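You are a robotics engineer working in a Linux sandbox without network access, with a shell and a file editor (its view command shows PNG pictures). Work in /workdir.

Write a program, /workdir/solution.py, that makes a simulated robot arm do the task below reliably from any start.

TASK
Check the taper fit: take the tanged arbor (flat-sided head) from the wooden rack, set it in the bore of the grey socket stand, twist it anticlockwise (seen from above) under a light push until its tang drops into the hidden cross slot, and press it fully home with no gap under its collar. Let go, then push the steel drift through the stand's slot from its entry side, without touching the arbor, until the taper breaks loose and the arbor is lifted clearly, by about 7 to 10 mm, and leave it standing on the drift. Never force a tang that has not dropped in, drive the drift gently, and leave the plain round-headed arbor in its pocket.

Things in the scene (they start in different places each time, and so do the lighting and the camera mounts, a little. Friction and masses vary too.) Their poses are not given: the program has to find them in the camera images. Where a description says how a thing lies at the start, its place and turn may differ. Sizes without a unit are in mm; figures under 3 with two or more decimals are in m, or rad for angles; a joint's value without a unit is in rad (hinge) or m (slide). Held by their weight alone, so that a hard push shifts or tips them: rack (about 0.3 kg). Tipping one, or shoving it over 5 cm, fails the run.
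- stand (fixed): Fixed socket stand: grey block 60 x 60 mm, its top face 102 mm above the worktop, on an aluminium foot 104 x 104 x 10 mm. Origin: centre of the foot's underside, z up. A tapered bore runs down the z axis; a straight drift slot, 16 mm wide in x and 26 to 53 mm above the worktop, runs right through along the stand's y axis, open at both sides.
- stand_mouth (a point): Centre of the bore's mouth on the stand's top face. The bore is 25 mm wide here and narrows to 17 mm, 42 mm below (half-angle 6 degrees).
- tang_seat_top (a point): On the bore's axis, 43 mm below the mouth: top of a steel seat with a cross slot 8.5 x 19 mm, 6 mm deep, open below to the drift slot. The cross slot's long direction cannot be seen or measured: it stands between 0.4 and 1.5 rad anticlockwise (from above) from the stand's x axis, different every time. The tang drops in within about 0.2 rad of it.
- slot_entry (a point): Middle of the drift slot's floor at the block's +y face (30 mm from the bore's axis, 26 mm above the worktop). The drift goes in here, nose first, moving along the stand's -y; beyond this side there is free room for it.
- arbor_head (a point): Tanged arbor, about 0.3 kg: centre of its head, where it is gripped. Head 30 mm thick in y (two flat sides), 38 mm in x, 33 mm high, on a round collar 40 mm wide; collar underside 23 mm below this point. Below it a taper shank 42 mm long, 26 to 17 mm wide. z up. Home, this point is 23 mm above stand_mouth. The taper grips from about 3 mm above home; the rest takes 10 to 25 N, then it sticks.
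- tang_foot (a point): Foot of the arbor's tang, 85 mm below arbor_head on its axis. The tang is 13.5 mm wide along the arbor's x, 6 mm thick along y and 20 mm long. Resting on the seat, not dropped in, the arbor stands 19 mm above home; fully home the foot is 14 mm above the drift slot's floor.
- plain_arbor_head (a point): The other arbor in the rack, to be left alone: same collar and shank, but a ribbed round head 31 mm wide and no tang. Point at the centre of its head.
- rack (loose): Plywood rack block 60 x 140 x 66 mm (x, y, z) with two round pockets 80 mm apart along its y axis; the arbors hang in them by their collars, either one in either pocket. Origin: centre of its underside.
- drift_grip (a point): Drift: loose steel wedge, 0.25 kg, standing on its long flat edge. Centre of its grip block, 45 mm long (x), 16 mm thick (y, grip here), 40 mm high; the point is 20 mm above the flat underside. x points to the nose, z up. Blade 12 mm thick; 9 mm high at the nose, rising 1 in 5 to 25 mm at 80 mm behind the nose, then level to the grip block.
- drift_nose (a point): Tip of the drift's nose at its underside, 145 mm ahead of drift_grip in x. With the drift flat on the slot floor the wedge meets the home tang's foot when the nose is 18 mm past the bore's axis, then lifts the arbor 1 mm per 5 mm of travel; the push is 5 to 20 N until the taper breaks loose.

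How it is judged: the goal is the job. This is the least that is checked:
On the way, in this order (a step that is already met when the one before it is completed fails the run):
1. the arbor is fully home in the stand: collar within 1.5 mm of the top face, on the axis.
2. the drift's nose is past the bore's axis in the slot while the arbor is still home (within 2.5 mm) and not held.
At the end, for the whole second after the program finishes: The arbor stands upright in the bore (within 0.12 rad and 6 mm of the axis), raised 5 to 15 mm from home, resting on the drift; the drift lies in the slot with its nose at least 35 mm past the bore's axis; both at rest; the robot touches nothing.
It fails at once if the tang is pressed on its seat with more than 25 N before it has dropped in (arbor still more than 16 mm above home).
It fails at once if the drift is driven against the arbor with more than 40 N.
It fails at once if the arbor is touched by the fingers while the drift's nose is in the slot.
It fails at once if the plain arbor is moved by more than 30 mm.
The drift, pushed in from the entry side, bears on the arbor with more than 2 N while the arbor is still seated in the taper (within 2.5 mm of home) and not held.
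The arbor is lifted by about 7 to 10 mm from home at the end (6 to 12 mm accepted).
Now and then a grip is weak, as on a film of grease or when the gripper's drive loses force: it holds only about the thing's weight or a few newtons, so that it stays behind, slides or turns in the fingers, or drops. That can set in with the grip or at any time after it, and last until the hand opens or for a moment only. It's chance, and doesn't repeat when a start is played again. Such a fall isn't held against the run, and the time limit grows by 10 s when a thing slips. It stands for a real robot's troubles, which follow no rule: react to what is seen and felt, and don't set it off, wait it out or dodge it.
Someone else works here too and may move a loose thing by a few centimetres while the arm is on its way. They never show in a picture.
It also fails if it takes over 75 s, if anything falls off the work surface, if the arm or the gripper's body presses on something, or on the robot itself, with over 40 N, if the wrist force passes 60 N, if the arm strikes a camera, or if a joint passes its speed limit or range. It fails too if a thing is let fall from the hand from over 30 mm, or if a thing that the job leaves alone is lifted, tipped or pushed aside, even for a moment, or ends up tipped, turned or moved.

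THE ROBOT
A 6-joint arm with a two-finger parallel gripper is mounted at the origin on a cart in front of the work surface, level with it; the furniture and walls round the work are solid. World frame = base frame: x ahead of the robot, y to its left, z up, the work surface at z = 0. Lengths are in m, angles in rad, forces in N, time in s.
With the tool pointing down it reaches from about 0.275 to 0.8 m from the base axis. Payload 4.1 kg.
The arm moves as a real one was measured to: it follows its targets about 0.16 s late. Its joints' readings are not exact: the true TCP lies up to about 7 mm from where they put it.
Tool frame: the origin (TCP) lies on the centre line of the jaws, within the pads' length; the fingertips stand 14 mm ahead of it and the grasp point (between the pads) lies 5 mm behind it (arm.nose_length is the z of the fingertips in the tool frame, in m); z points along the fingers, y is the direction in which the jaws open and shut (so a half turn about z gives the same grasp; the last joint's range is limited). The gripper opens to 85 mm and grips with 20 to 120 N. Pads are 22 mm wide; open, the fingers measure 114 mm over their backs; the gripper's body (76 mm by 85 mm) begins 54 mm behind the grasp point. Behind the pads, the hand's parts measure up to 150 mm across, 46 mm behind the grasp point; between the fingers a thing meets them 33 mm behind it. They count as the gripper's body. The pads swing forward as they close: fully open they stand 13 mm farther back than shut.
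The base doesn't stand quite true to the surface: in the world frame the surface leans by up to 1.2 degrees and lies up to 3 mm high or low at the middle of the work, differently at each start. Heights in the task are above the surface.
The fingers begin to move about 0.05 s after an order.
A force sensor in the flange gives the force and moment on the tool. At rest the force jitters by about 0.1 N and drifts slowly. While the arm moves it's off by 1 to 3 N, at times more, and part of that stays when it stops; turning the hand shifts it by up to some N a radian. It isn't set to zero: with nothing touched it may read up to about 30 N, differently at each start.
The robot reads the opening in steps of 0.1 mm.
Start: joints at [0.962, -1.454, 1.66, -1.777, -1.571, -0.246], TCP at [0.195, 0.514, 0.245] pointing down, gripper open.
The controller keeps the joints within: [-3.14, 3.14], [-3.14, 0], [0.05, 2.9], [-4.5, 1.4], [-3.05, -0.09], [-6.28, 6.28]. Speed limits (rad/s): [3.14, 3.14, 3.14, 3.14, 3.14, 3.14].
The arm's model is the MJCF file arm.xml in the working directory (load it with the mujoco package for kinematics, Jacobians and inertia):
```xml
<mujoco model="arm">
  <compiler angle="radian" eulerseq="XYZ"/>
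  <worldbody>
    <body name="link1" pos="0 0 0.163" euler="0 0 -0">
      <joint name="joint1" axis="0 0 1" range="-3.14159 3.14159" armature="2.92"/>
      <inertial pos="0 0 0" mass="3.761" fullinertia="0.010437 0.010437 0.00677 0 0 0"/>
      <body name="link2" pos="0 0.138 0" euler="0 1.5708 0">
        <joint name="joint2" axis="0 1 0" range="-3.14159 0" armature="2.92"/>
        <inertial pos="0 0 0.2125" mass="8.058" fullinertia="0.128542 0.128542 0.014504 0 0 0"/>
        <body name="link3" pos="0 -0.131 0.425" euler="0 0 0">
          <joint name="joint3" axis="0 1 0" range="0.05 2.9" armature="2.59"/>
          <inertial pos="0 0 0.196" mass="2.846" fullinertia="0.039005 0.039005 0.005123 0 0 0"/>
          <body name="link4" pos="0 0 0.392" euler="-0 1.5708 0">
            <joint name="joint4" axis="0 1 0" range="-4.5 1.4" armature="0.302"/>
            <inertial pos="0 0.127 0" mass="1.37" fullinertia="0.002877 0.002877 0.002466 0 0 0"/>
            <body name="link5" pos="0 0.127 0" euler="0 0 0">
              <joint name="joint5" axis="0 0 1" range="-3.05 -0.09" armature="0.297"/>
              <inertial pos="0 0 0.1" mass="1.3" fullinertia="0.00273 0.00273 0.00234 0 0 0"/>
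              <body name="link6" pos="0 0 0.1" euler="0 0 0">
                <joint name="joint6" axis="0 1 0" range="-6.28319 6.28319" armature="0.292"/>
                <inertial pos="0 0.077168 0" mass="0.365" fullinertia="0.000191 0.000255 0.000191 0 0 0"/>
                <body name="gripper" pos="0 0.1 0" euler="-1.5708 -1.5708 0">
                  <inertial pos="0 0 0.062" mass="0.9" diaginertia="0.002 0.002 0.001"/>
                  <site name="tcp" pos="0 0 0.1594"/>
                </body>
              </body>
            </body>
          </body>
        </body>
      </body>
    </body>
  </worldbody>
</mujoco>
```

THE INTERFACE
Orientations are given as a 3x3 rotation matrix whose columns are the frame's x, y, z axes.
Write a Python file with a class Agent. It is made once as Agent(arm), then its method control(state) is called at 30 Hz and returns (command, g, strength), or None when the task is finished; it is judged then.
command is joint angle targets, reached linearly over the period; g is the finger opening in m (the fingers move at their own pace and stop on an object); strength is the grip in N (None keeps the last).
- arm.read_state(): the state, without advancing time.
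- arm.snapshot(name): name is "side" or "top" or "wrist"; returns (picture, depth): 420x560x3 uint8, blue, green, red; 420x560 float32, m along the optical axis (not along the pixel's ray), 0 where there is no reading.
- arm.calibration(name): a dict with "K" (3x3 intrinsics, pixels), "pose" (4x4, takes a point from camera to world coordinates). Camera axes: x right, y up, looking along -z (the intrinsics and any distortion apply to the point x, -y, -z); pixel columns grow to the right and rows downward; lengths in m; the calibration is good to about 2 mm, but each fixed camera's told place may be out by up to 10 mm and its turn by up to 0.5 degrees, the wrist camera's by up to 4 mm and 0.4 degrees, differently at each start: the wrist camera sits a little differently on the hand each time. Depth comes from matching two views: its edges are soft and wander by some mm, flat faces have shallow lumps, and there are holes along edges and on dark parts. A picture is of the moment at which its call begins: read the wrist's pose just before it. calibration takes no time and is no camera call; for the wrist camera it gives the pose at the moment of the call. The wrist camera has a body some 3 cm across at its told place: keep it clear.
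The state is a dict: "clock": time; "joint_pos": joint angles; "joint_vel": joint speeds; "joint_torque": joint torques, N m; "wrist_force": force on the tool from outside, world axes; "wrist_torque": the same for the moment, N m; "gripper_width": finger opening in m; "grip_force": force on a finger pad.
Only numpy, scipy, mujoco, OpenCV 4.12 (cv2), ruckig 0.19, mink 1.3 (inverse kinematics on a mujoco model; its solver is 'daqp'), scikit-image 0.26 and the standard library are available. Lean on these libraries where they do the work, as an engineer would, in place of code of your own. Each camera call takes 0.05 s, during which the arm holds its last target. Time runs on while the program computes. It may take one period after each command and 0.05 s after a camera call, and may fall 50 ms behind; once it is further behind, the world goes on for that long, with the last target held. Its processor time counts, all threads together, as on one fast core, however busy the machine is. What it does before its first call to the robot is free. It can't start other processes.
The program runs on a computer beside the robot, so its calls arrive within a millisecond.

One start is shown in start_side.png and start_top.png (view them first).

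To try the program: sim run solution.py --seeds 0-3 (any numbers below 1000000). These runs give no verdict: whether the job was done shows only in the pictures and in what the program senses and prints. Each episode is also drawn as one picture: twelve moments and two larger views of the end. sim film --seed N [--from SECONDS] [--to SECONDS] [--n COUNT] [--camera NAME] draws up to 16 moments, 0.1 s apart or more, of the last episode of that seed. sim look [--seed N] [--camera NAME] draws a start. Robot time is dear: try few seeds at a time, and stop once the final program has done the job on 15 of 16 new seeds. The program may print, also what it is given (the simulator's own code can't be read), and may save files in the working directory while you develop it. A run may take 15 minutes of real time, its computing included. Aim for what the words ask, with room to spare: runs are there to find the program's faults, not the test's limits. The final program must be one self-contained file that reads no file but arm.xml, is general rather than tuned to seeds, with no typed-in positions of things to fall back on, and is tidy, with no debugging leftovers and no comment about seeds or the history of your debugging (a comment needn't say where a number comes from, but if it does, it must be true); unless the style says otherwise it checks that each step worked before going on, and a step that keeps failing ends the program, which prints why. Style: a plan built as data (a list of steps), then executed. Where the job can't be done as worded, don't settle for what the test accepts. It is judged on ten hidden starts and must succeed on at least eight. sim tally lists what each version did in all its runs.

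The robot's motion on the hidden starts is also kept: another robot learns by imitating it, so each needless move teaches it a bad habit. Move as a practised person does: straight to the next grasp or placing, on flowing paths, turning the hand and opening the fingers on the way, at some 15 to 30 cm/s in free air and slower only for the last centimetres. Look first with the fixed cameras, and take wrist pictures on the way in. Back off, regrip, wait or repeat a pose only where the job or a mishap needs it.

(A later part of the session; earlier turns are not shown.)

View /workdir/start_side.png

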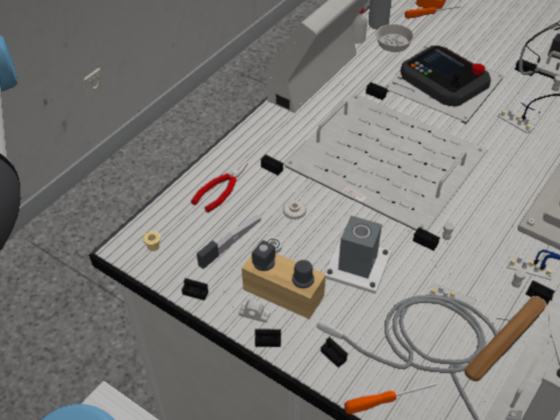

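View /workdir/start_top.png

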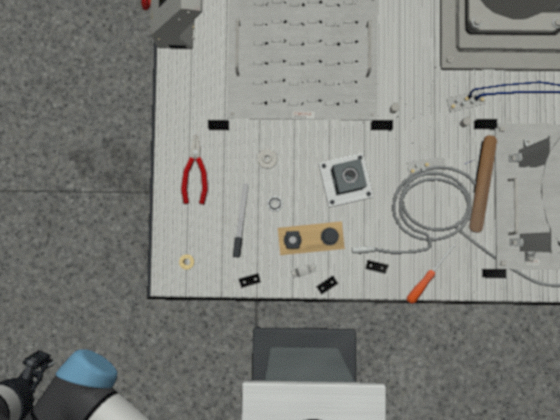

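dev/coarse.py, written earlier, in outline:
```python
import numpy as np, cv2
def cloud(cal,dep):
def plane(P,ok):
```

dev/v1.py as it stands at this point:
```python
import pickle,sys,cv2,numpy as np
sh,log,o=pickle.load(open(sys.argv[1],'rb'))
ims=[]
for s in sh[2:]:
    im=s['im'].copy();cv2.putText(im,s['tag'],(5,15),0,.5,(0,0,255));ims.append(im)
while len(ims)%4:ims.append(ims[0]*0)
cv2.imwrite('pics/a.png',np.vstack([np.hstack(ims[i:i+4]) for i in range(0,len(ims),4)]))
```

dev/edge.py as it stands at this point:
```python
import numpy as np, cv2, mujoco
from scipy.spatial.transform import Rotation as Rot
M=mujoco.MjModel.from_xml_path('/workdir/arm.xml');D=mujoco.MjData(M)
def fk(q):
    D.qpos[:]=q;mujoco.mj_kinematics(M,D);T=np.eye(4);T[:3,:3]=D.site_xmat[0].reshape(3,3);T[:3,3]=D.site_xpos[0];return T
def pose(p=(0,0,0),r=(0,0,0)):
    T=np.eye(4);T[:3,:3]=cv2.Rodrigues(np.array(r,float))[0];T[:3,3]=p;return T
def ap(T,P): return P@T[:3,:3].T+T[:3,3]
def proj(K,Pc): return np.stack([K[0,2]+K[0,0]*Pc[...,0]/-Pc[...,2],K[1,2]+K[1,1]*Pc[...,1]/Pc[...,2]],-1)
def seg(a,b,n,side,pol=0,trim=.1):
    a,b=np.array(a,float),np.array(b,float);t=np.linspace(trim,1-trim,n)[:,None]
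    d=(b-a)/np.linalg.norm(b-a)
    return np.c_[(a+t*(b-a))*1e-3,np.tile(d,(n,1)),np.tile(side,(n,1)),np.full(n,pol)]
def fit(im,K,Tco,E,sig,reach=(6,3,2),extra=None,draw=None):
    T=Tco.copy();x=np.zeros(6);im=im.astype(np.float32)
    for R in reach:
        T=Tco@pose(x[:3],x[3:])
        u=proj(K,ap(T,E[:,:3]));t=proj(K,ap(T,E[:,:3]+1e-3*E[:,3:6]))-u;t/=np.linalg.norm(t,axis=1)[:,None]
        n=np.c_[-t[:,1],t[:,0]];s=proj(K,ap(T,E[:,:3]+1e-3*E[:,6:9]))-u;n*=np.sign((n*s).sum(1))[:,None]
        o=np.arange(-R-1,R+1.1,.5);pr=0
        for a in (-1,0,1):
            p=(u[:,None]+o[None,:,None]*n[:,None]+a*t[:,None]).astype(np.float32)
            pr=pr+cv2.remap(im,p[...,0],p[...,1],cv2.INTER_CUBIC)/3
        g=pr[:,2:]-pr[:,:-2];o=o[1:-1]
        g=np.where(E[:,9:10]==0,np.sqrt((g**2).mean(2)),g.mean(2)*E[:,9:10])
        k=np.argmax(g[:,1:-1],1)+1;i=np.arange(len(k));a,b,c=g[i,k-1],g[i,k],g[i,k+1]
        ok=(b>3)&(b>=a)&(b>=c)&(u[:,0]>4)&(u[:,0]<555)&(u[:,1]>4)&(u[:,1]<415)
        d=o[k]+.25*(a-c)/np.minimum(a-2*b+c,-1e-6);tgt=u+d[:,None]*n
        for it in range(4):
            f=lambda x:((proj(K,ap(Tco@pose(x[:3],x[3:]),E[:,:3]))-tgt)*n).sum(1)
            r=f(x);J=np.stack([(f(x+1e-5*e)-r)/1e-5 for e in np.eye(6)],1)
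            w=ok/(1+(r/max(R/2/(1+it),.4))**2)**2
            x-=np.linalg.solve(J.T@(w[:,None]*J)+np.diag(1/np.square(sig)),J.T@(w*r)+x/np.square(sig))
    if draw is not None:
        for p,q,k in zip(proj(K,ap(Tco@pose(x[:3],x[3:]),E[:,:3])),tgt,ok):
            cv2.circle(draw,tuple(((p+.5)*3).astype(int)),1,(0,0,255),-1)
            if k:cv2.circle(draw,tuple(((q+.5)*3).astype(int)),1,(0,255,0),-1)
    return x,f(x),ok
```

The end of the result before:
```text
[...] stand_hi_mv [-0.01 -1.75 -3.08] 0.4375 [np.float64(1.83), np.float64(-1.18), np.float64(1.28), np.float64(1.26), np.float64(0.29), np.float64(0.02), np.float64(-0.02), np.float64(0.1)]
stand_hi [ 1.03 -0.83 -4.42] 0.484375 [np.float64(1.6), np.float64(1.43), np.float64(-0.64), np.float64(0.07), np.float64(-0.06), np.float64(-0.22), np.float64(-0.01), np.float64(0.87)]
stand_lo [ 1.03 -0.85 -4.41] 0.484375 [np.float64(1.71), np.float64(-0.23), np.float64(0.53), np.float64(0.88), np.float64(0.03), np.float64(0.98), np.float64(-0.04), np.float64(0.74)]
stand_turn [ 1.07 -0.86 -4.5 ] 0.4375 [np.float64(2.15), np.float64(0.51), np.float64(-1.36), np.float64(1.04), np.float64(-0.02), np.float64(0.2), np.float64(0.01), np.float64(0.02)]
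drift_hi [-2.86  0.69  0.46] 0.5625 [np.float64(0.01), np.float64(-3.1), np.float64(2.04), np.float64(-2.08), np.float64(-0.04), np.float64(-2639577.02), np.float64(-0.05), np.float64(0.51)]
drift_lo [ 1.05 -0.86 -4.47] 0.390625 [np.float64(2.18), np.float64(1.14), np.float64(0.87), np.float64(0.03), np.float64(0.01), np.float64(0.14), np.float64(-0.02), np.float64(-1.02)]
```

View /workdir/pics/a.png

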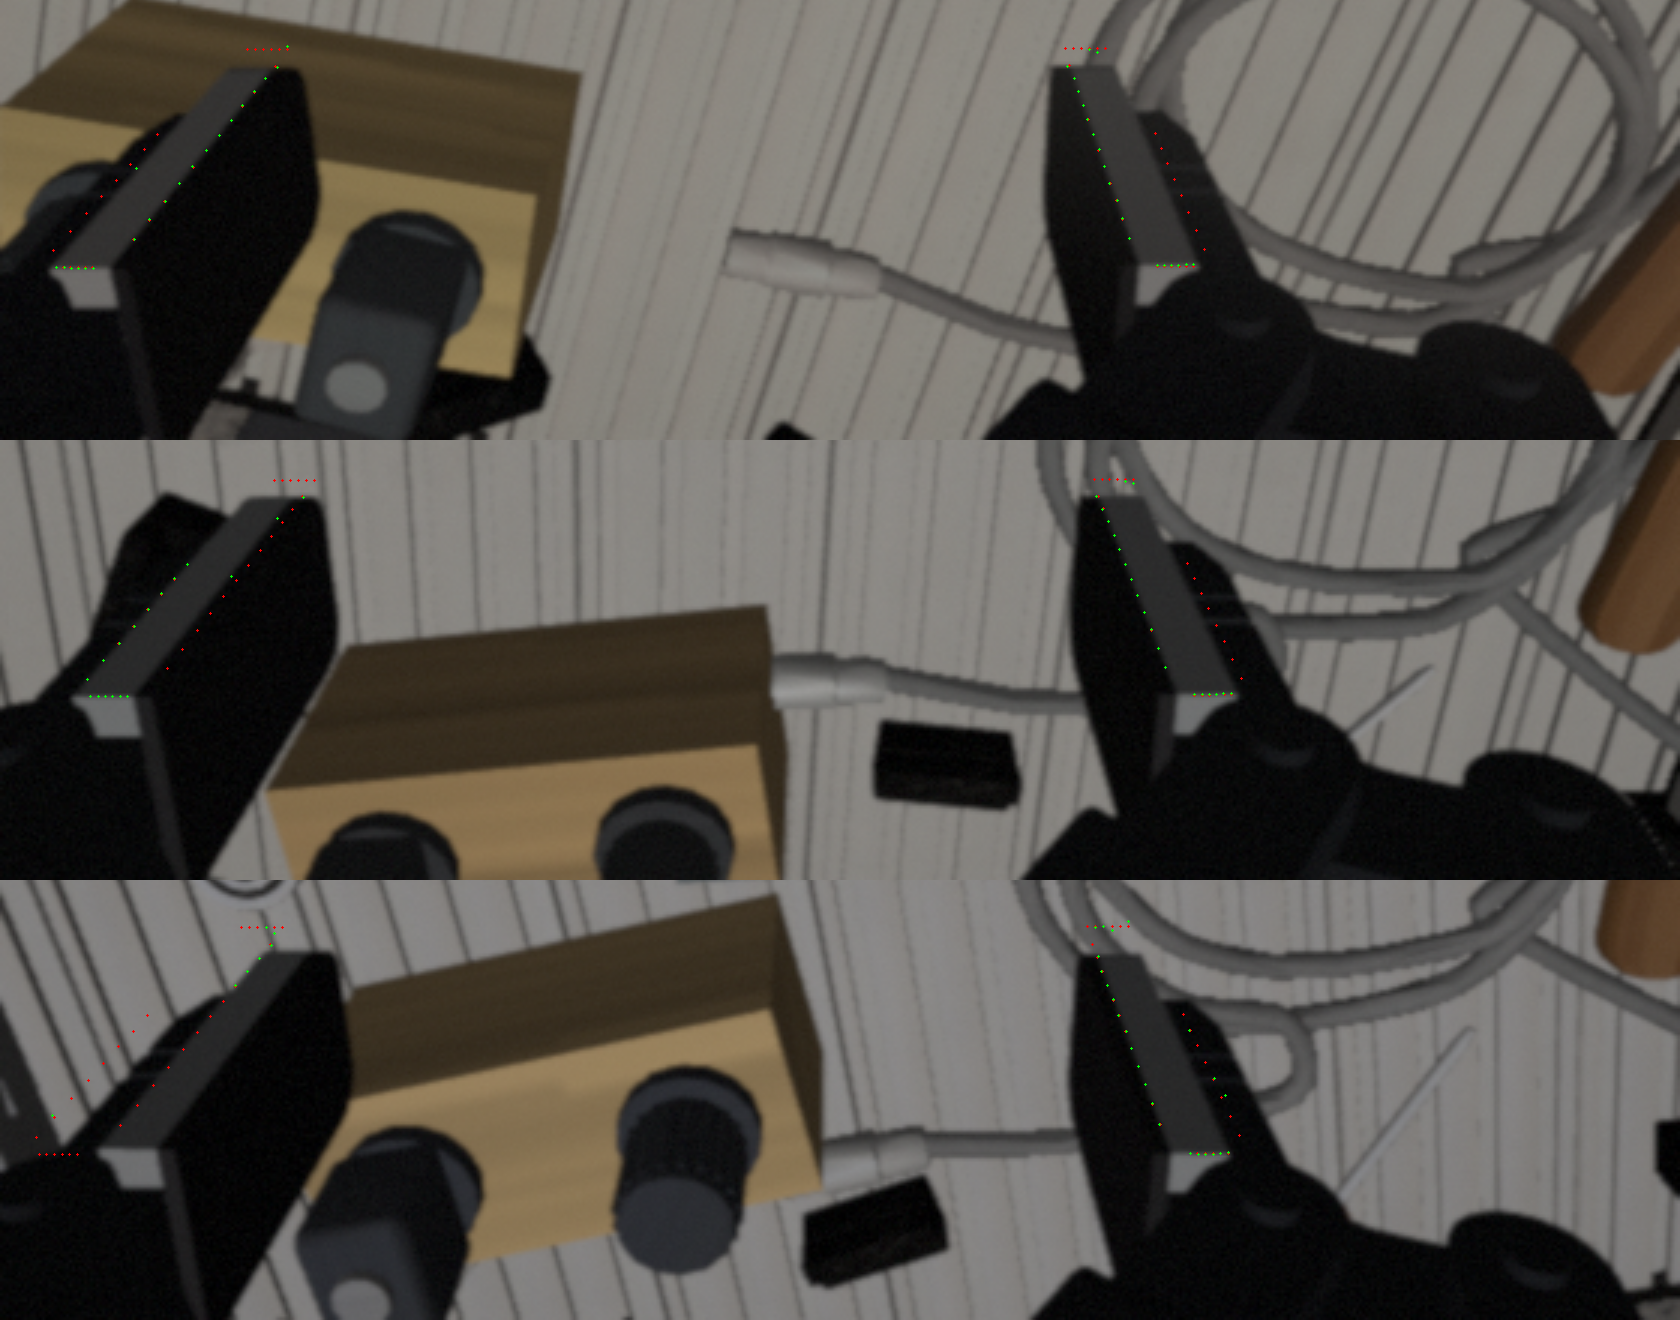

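```bash
cd /workdir; sed -i 's|d=o\[k\]+.25\*(a-c)/np.minimum(a-2\*b+c,-1e-6)|d=o[k]+np.clip(.25*(a-c)/np.minimum(a-2*b+c,-1e-6),-.5,.5)|' dev/edge.py
cat > dev/v4.py <<'E'
import pickle,sys,glob
sys.path.insert(0,'dev');from coarse import *;from edge import *
np.set_printoptions(precision=2,suppress=True,linewidth=200)
out=[]
for f in sorted(glob.glob('data/p1_*')):
    sh,log,o=pickle.load(open(f,'rb'));S={s['tag']:s for s in sh}
    row=[]
    for tag,c,R in [('stand_lo',o['stand'],.06),('rack_lo',None,.03),('drift_lo',None,.11)]:
        s=S[tag];P=cloud(s['cal'],s['dep']);ok=s['dep']>0;pl=plane(P,ok);H=P[...,2]-(P[...,:2]@pl[:2]+pl[2]);T=fk(s['st']['joint_pos'])
        ok&=s['dep']>0.15
        if tag=='rack_lo':
            m=ok&(H>.09)&(H<.12);g=s['im'].mean(2);m&=g>np.percentile(g[m],95);c=np.median(P[m],0);h=np.median(H[m]);print('disc',h)
        if tag=='stand_lo': h=np.median(H[ok&(H>.095)&(H<.11)&(np.hypot(P[...,0]-c[0],P[...,1]-c[1])<.04)]);print('top',h)
        if tag=='drift_lo': c=o['drift'];h=.04;print('grip',np.median(H[ok&(H>.035)&(H<.045)&(abs(P[...,1]-c[1])<.04)]))
        g=np.linspace(R,-R,500);X,Y=np.meshgrid(c[0]+g,c[1]+g,indexing='ij');Z=X*pl[0]+Y*pl[1]+pl[2]+h
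        u=proj(s['cal']['K'],ap(np.linalg.inv(s['cal']['pose']),np.stack([X,Y,Z],-1))).astype(np.float32)
        row.append(cv2.remap((255*(s['im']/255)**.6).astype(np.uint8),u[...,0],u[...,1],cv2.INTER_CUBIC))
        if tag=='rack_lo':
            z=np.clip((H-.09)/.02*255,0,255).astype(np.uint8);row.append(cv2.remap(cv2.applyColorMap(z,cv2.COLORMAP_TURBO),u[...,0],u[...,1],cv2.INTER_NEAREST))
    out.append(np.hstack(row))
cv2.imwrite('pics/a.png',np.vstack(out))
E
python dev/v4.py
```

View /workdir/pics/a.png

```text
top 0.10199147586517933
disc 0.10959931870863761
grip 0.04018450581052792
top 0.1025465981251249
disc 0.11029628191305009
grip 0.040168492453456904
top 0.10229545768373834
disc 0.10962083389200204
grip 0.04036760215244238
```

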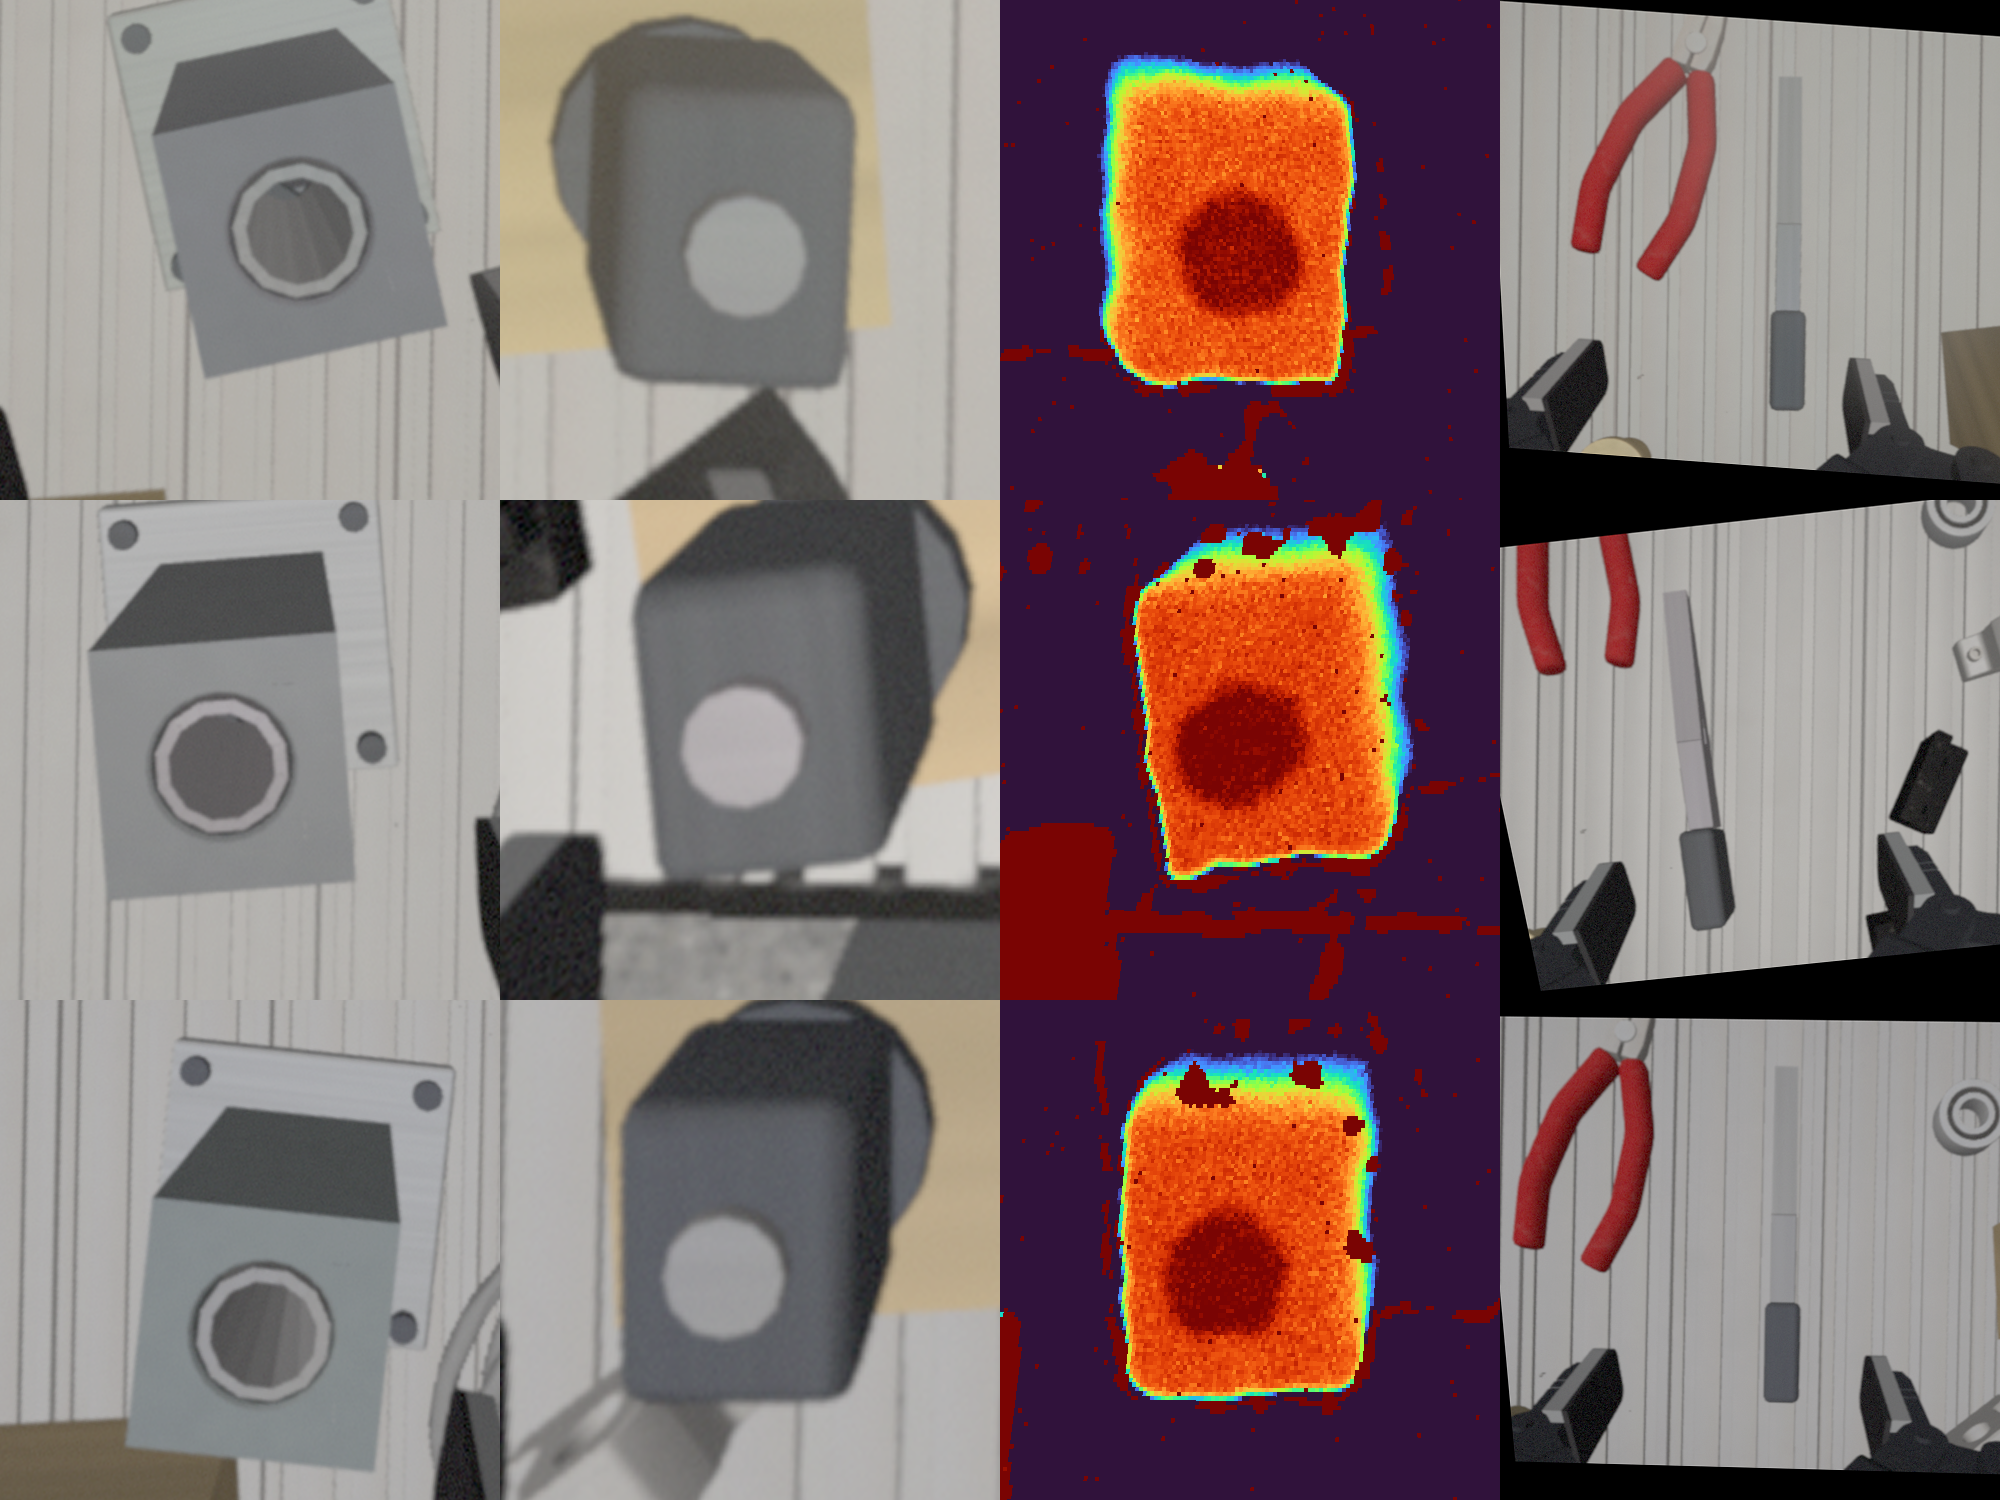

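```bash
cd /workdir; cat > dev/v5.py <<'E'
import pickle,sys,glob
sys.path.insert(0,'dev');from coarse import *;from edge import *
from scipy.optimize import least_squares
np.set_printoptions(precision=2,suppress=True,linewidth=200)
def ring(r,z,n,pol,c=(0,0)):
    a=np.arange(n)*2*np.pi/n;C,S=np.cos(a),np.sin(a);o=0*a
    return np.c_[(c[0]+r*C)*1e-3,(c[1]+r*S)*1e-3,o+z*1e-3,-S,C,o,-C,-S,o,o+pol]
def model(cam):
    E=[]
    for k in range(4):
        R=pose(r=(0,0,k*np.pi/2))[:3,:3]
        E.append(seg(R@(30,-30,102),R@(30,30,102),16,R@(-1,0,0)))
        vis=lambda R:(R@(1,0,0))@cam>.032
        if (R@(1,0,0))@cam>.045: E.append(seg(R@(30,-30,10),R@(30,30,10),12,R@(1,0,0),1))
        if vis(R) or vis(R@pose(r=(0,0,np.pi/2))[:3,:3]): E.append(seg(R@(30,30,10),R@(30,30,102),10,R@(1,-1,0)))
    return np.vstack(E)
out=[];HE={}
for f in sorted(glob.glob('data/p1_*')):
    sh,log,o=pickle.load(open(f,'rb'));S={s['tag']:s for s in sh};obs=[];row=[]
    for tag in['stand_hi','stand_lo','stand_turn']:
        s=S[tag];P=cloud(s['cal'],s['dep']);ok=s['dep']>0.15;pl=plane(P,ok);H=P[...,2]-(P[...,:2]@pl[:2]+pl[2]);c=o['stand']
        m=ok&(abs(H-.102)<.002)&(np.hypot(P[...,0]-c[0],P[...,1]-c[1])<.055)
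        (x,y),(a,b),t=cv2.minAreaRect((P[m][:,:2]*1000).astype(np.float32));t=(np.radians(t)+np.pi/4)%(np.pi/2)-np.pi/4
        T=pose((x/1e3,y/1e3,np.median(P[m][:,2])),(pl[1],-pl[0],0))@pose((0,0,-.102),(0,0,t))
        Tco=np.linalg.inv(s['cal']['pose'])@T;E=model(np.linalg.inv(Tco)[:3,3]);dr=cv2.resize(s['im'],None,fx=3,fy=3)
        x,r,k=fit(s['im'],s['cal']['K'],Tco,E,[.005]*3+[.05]*3,(6,3,2),draw=dr);row.append(dr[250:1100,500:1150])
        T2=T@pose(x[:3],x[3:]);print(tag,'mouth',ap(T2,np.array([0,0,.102]))*1e3,'init',ap(T,np.array([0,0,.102]))*1e3,'n',T2[:2,2]*1e3,-pl[:2]*1e3,'yaw',np.arctan2(T2[1,0],T2[0,0])*1e3,k.mean(),np.median(abs(r)))
        obs.append((fk(s['st']['joint_pos']),s['cal']['pose'],T2))
    def res(p):
        dl=pose(p[:3],p[3:6]);W=pose(p[6:9],p[9:12]);r=[]
        for Tt,Tc,T2 in obs:
            A=Tt@dl@np.linalg.inv(Tt)@T2@pose((0,0,.102));e=np.linalg.inv(W)@A
            r+=[e[:3,3]/1e-4,cv2.Rodrigues(e[:3,:3])[0].ravel()/1e-3]
        return np.r_[np.concatenate(r),p[:3]/.003,p[3:6]/.004]
    T2=obs[0][2];R=least_squares(res,np.r_[np.zeros(6),T2[:3,3]+(0,0,.1),cv2.Rodrigues(T2[:3,:3])[0].ravel()],x_scale=1e-3)
    print('handeye',R.x[:6]*1e3,R.fun[:18]);HE[f]=R.x[:6]
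    out.append(np.hstack(row))
pickle.dump(HE,open('data/he.pkl','wb'))
cv2.imwrite('pics/a.png',np.vstack(out[:2]))
E
python dev/v5.py
```

View /workdir/pics/a.png

```text
stand_hi mouth [631.31 -64.3  101.05] init [631.71 -63.5  102.07] n [19.09  3.17] [16.84  2.49] yaw 215.5738316084783 1.0 0.06334573641009601
stand_lo mouth [631.52 -64.27 101.27] init [631.95 -64.36 101.84] n [18.77  2.54] [16.79  2.18] yaw 214.92992286625716 0.96875 0.080367043573161
stand_turn mouth [639.37 -66.74 101.27] init [638.73 -65.21 102.18] n [6.22 3.44] [-3.26 12.53] yaw 221.25044984664416 0.46875 0.3579050279333238
handeye [ 5.79 -1.49  0.    3.84  6.83  0.01] [ 1.58  1.74 -1.12 -0.18  1.11 -1.68 -1.62 -1.71  1.1   0.37  0.66 -2.32  0.04 -0.03  0.02 -0.19 -1.77  4.  ]
stand_hi mouth [628.56 -87.79 101.98] init [628.84 -87.38 102.03] n [-15.99  -6.32] [-18.93  -5.37] yaw 78.97227396283485 1.0 0.11015094770900241
stand_lo mouth [628.81 -87.9  102.41] init [628.8  -87.4  102.27] n [-16.52  -6.15] [-18.93  -5.58] yaw 79.14919300685321 1.0 0.08747568690076254
stand_turn mouth [629.16 -87.78 102.57] init [628.86 -87.85 102.21] n [-14.3    0.61] [-20.11  -0.75] yaw 77.06710831831498 0.9433962264150944 0.06912767481538507
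handeye [-0.06 -0.5   0.   -3.74  2.62 -0.  ] [-0.29 -0.93 -3.53  0.46  0.01  0.61  0.24  0.92  0.77  0.25 -0.51  0.79  0.06  0.01  2.76 -0.7   0.51 -1.39]
stand_hi mouth [ 626.89 -129.54   98.64] init [ 627.08 -129.1    98.62] n [-1.74 -8.46] [-4.56 -6.82] yaw -105.71720818572174 0.9791666666666666 0.07669398931248514
stand_lo mouth [ 626.96 -129.14   98.88] init [ 626.68 -128.72   98.83] n [-2.06 -8.23] [-3.88 -7.3 ] yaw -105.51366069729538 0.9895833333333334 0.11123564022611249
stand_turn mouth [ 630.15 -132.24   98.98] init [ 630.16 -132.15   98.79] n [-3.39 -9.7 ] [ -7.6 -11.2] yaw -107.51759206866048 0.9576271186440678 0.08372072867819458
handeye [ 3.26 -0.94 -0.    1.97 -0.36 -0.01] [-0.21 -1.24 -2.06  0.21  0.02  0.53  0.18  1.24  0.33  0.02 -0.33  0.74  0.02 -0.    1.73 -0.23  0.31 -1.27]
```

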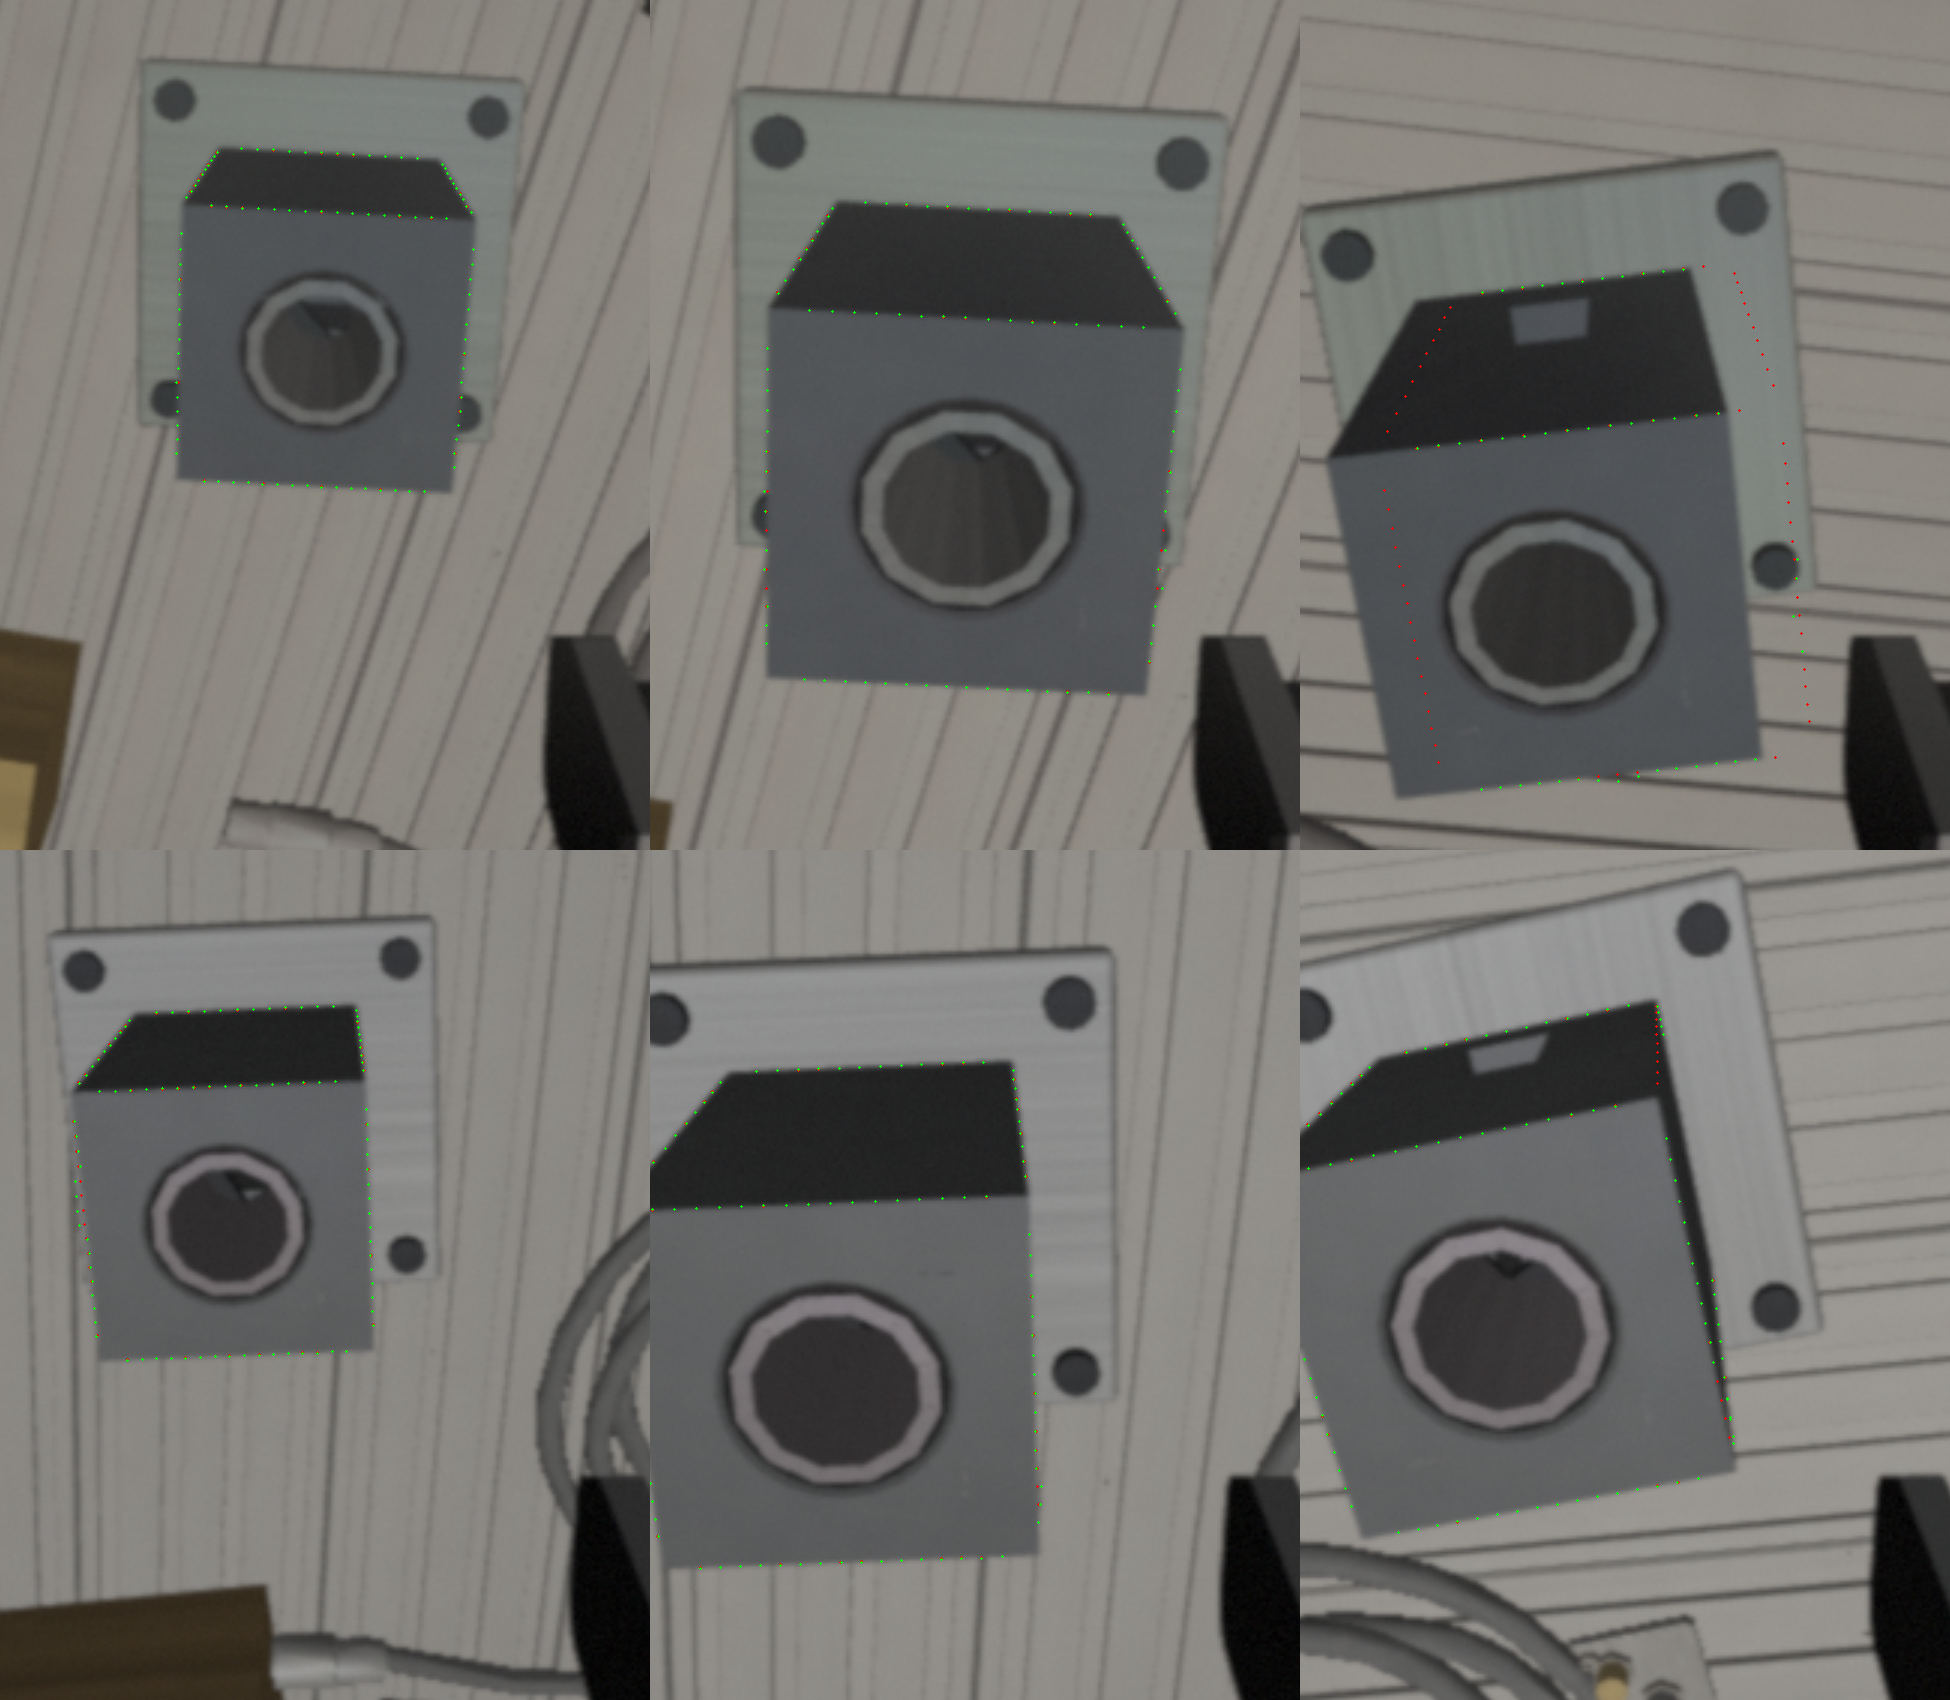

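```bash
cd /workdir; sed -i 's|^        (x,y),(a,b),t=cv2.minAreaRect|        m=cv2.morphologyEx(m.astype(np.uint8),cv2.MORPH_OPEN,np.ones((3,3)))>0\n&|' dev/v5.py; python dev/v5.py | grep -A1 -B3 handeye | head -4
cat > dev/v6.py <<'E'
import pickle,sys,glob
sys.path.insert(0,'dev');from coarse import *;from edge import *
np.set_printoptions(precision=2,suppress=True,linewidth=200)
sh,log,o=pickle.load(open('data/p1_6326.pkl','rb'));s=sh[9];print(s['tag'])
Tc=np.linalg.inv(fk(s['st']['joint_pos']))@s['cal']['pose'];K=s['cal']['K']
for u,v in [(248,877),(287,877),(75,1076),(138,1076),(1098,876),(1140,876),(1175,1074),(1237,1074)]:
    u,v=u/3-.5,v/3-.5;d=Tc[:3,:3]@[(u-K[0,2])/K[0,0],-(v-K[1,2])/K[1,1],-1];print((Tc[:3,3]+d*(.011-Tc[0,3])/d[0])*1e3)
P=ap(np.linalg.inv(fk(s['st']['joint_pos'])),cloud(s['cal'],s['dep']))
for u,v in[(62,325),(388,325),(390,335),(380,305)]:print(P[v,u]*1e3)
E
python dev/v6.py
```

```text
stand_hi mouth [631.3  -64.3  101.04] init [631.86 -63.72 102.1 ] n [19.07  3.11] [16.84  2.49] yaw 215.47739985299594 1.0 0.0666224522859602
stand_lo mouth [631.52 -64.27 101.27] init [631.94 -64.29 101.85] n [18.79  2.46] [16.79  2.18] yaw 214.93891405623253 0.96875 0.08619285232447232
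stand_turn mouth [631.74 -68.49 101.26] init [631.01 -67.54 102.31] n [17.64  6.02] [-3.26 12.53] yaw 216.02088456467771 0.9895833333333334 0.08213508271194102
handeye [ 1.86  2.52 -0.   -1.22  2.28 -0.  ] [-0.11 -0.37 -1.35 -0.21  0.1  -0.02  0.12  0.39  0.99  0.36 -0.31 -0.56 -0.01 -0.03  0.36 -0.15  0.21  0.58]
stand_hi
[ 11.   -48.64  -3.66]
[ 11.   -44.37  -3.67]
[ 11.   -48.63 -37.21]
[ 11.   -43.31 -37.22]
[11.   44.34 -3.62]
[11.   48.93 -3.63]
[ 11.    44.31 -37.08]
[ 11.    49.55 -37.09]
[ 11.55 -45.67 -23.42]
[ 10.56  47.23 -22.09]
[ 10.63  46.56 -27.01]
[ 10.49  47.43 -11.13]
```

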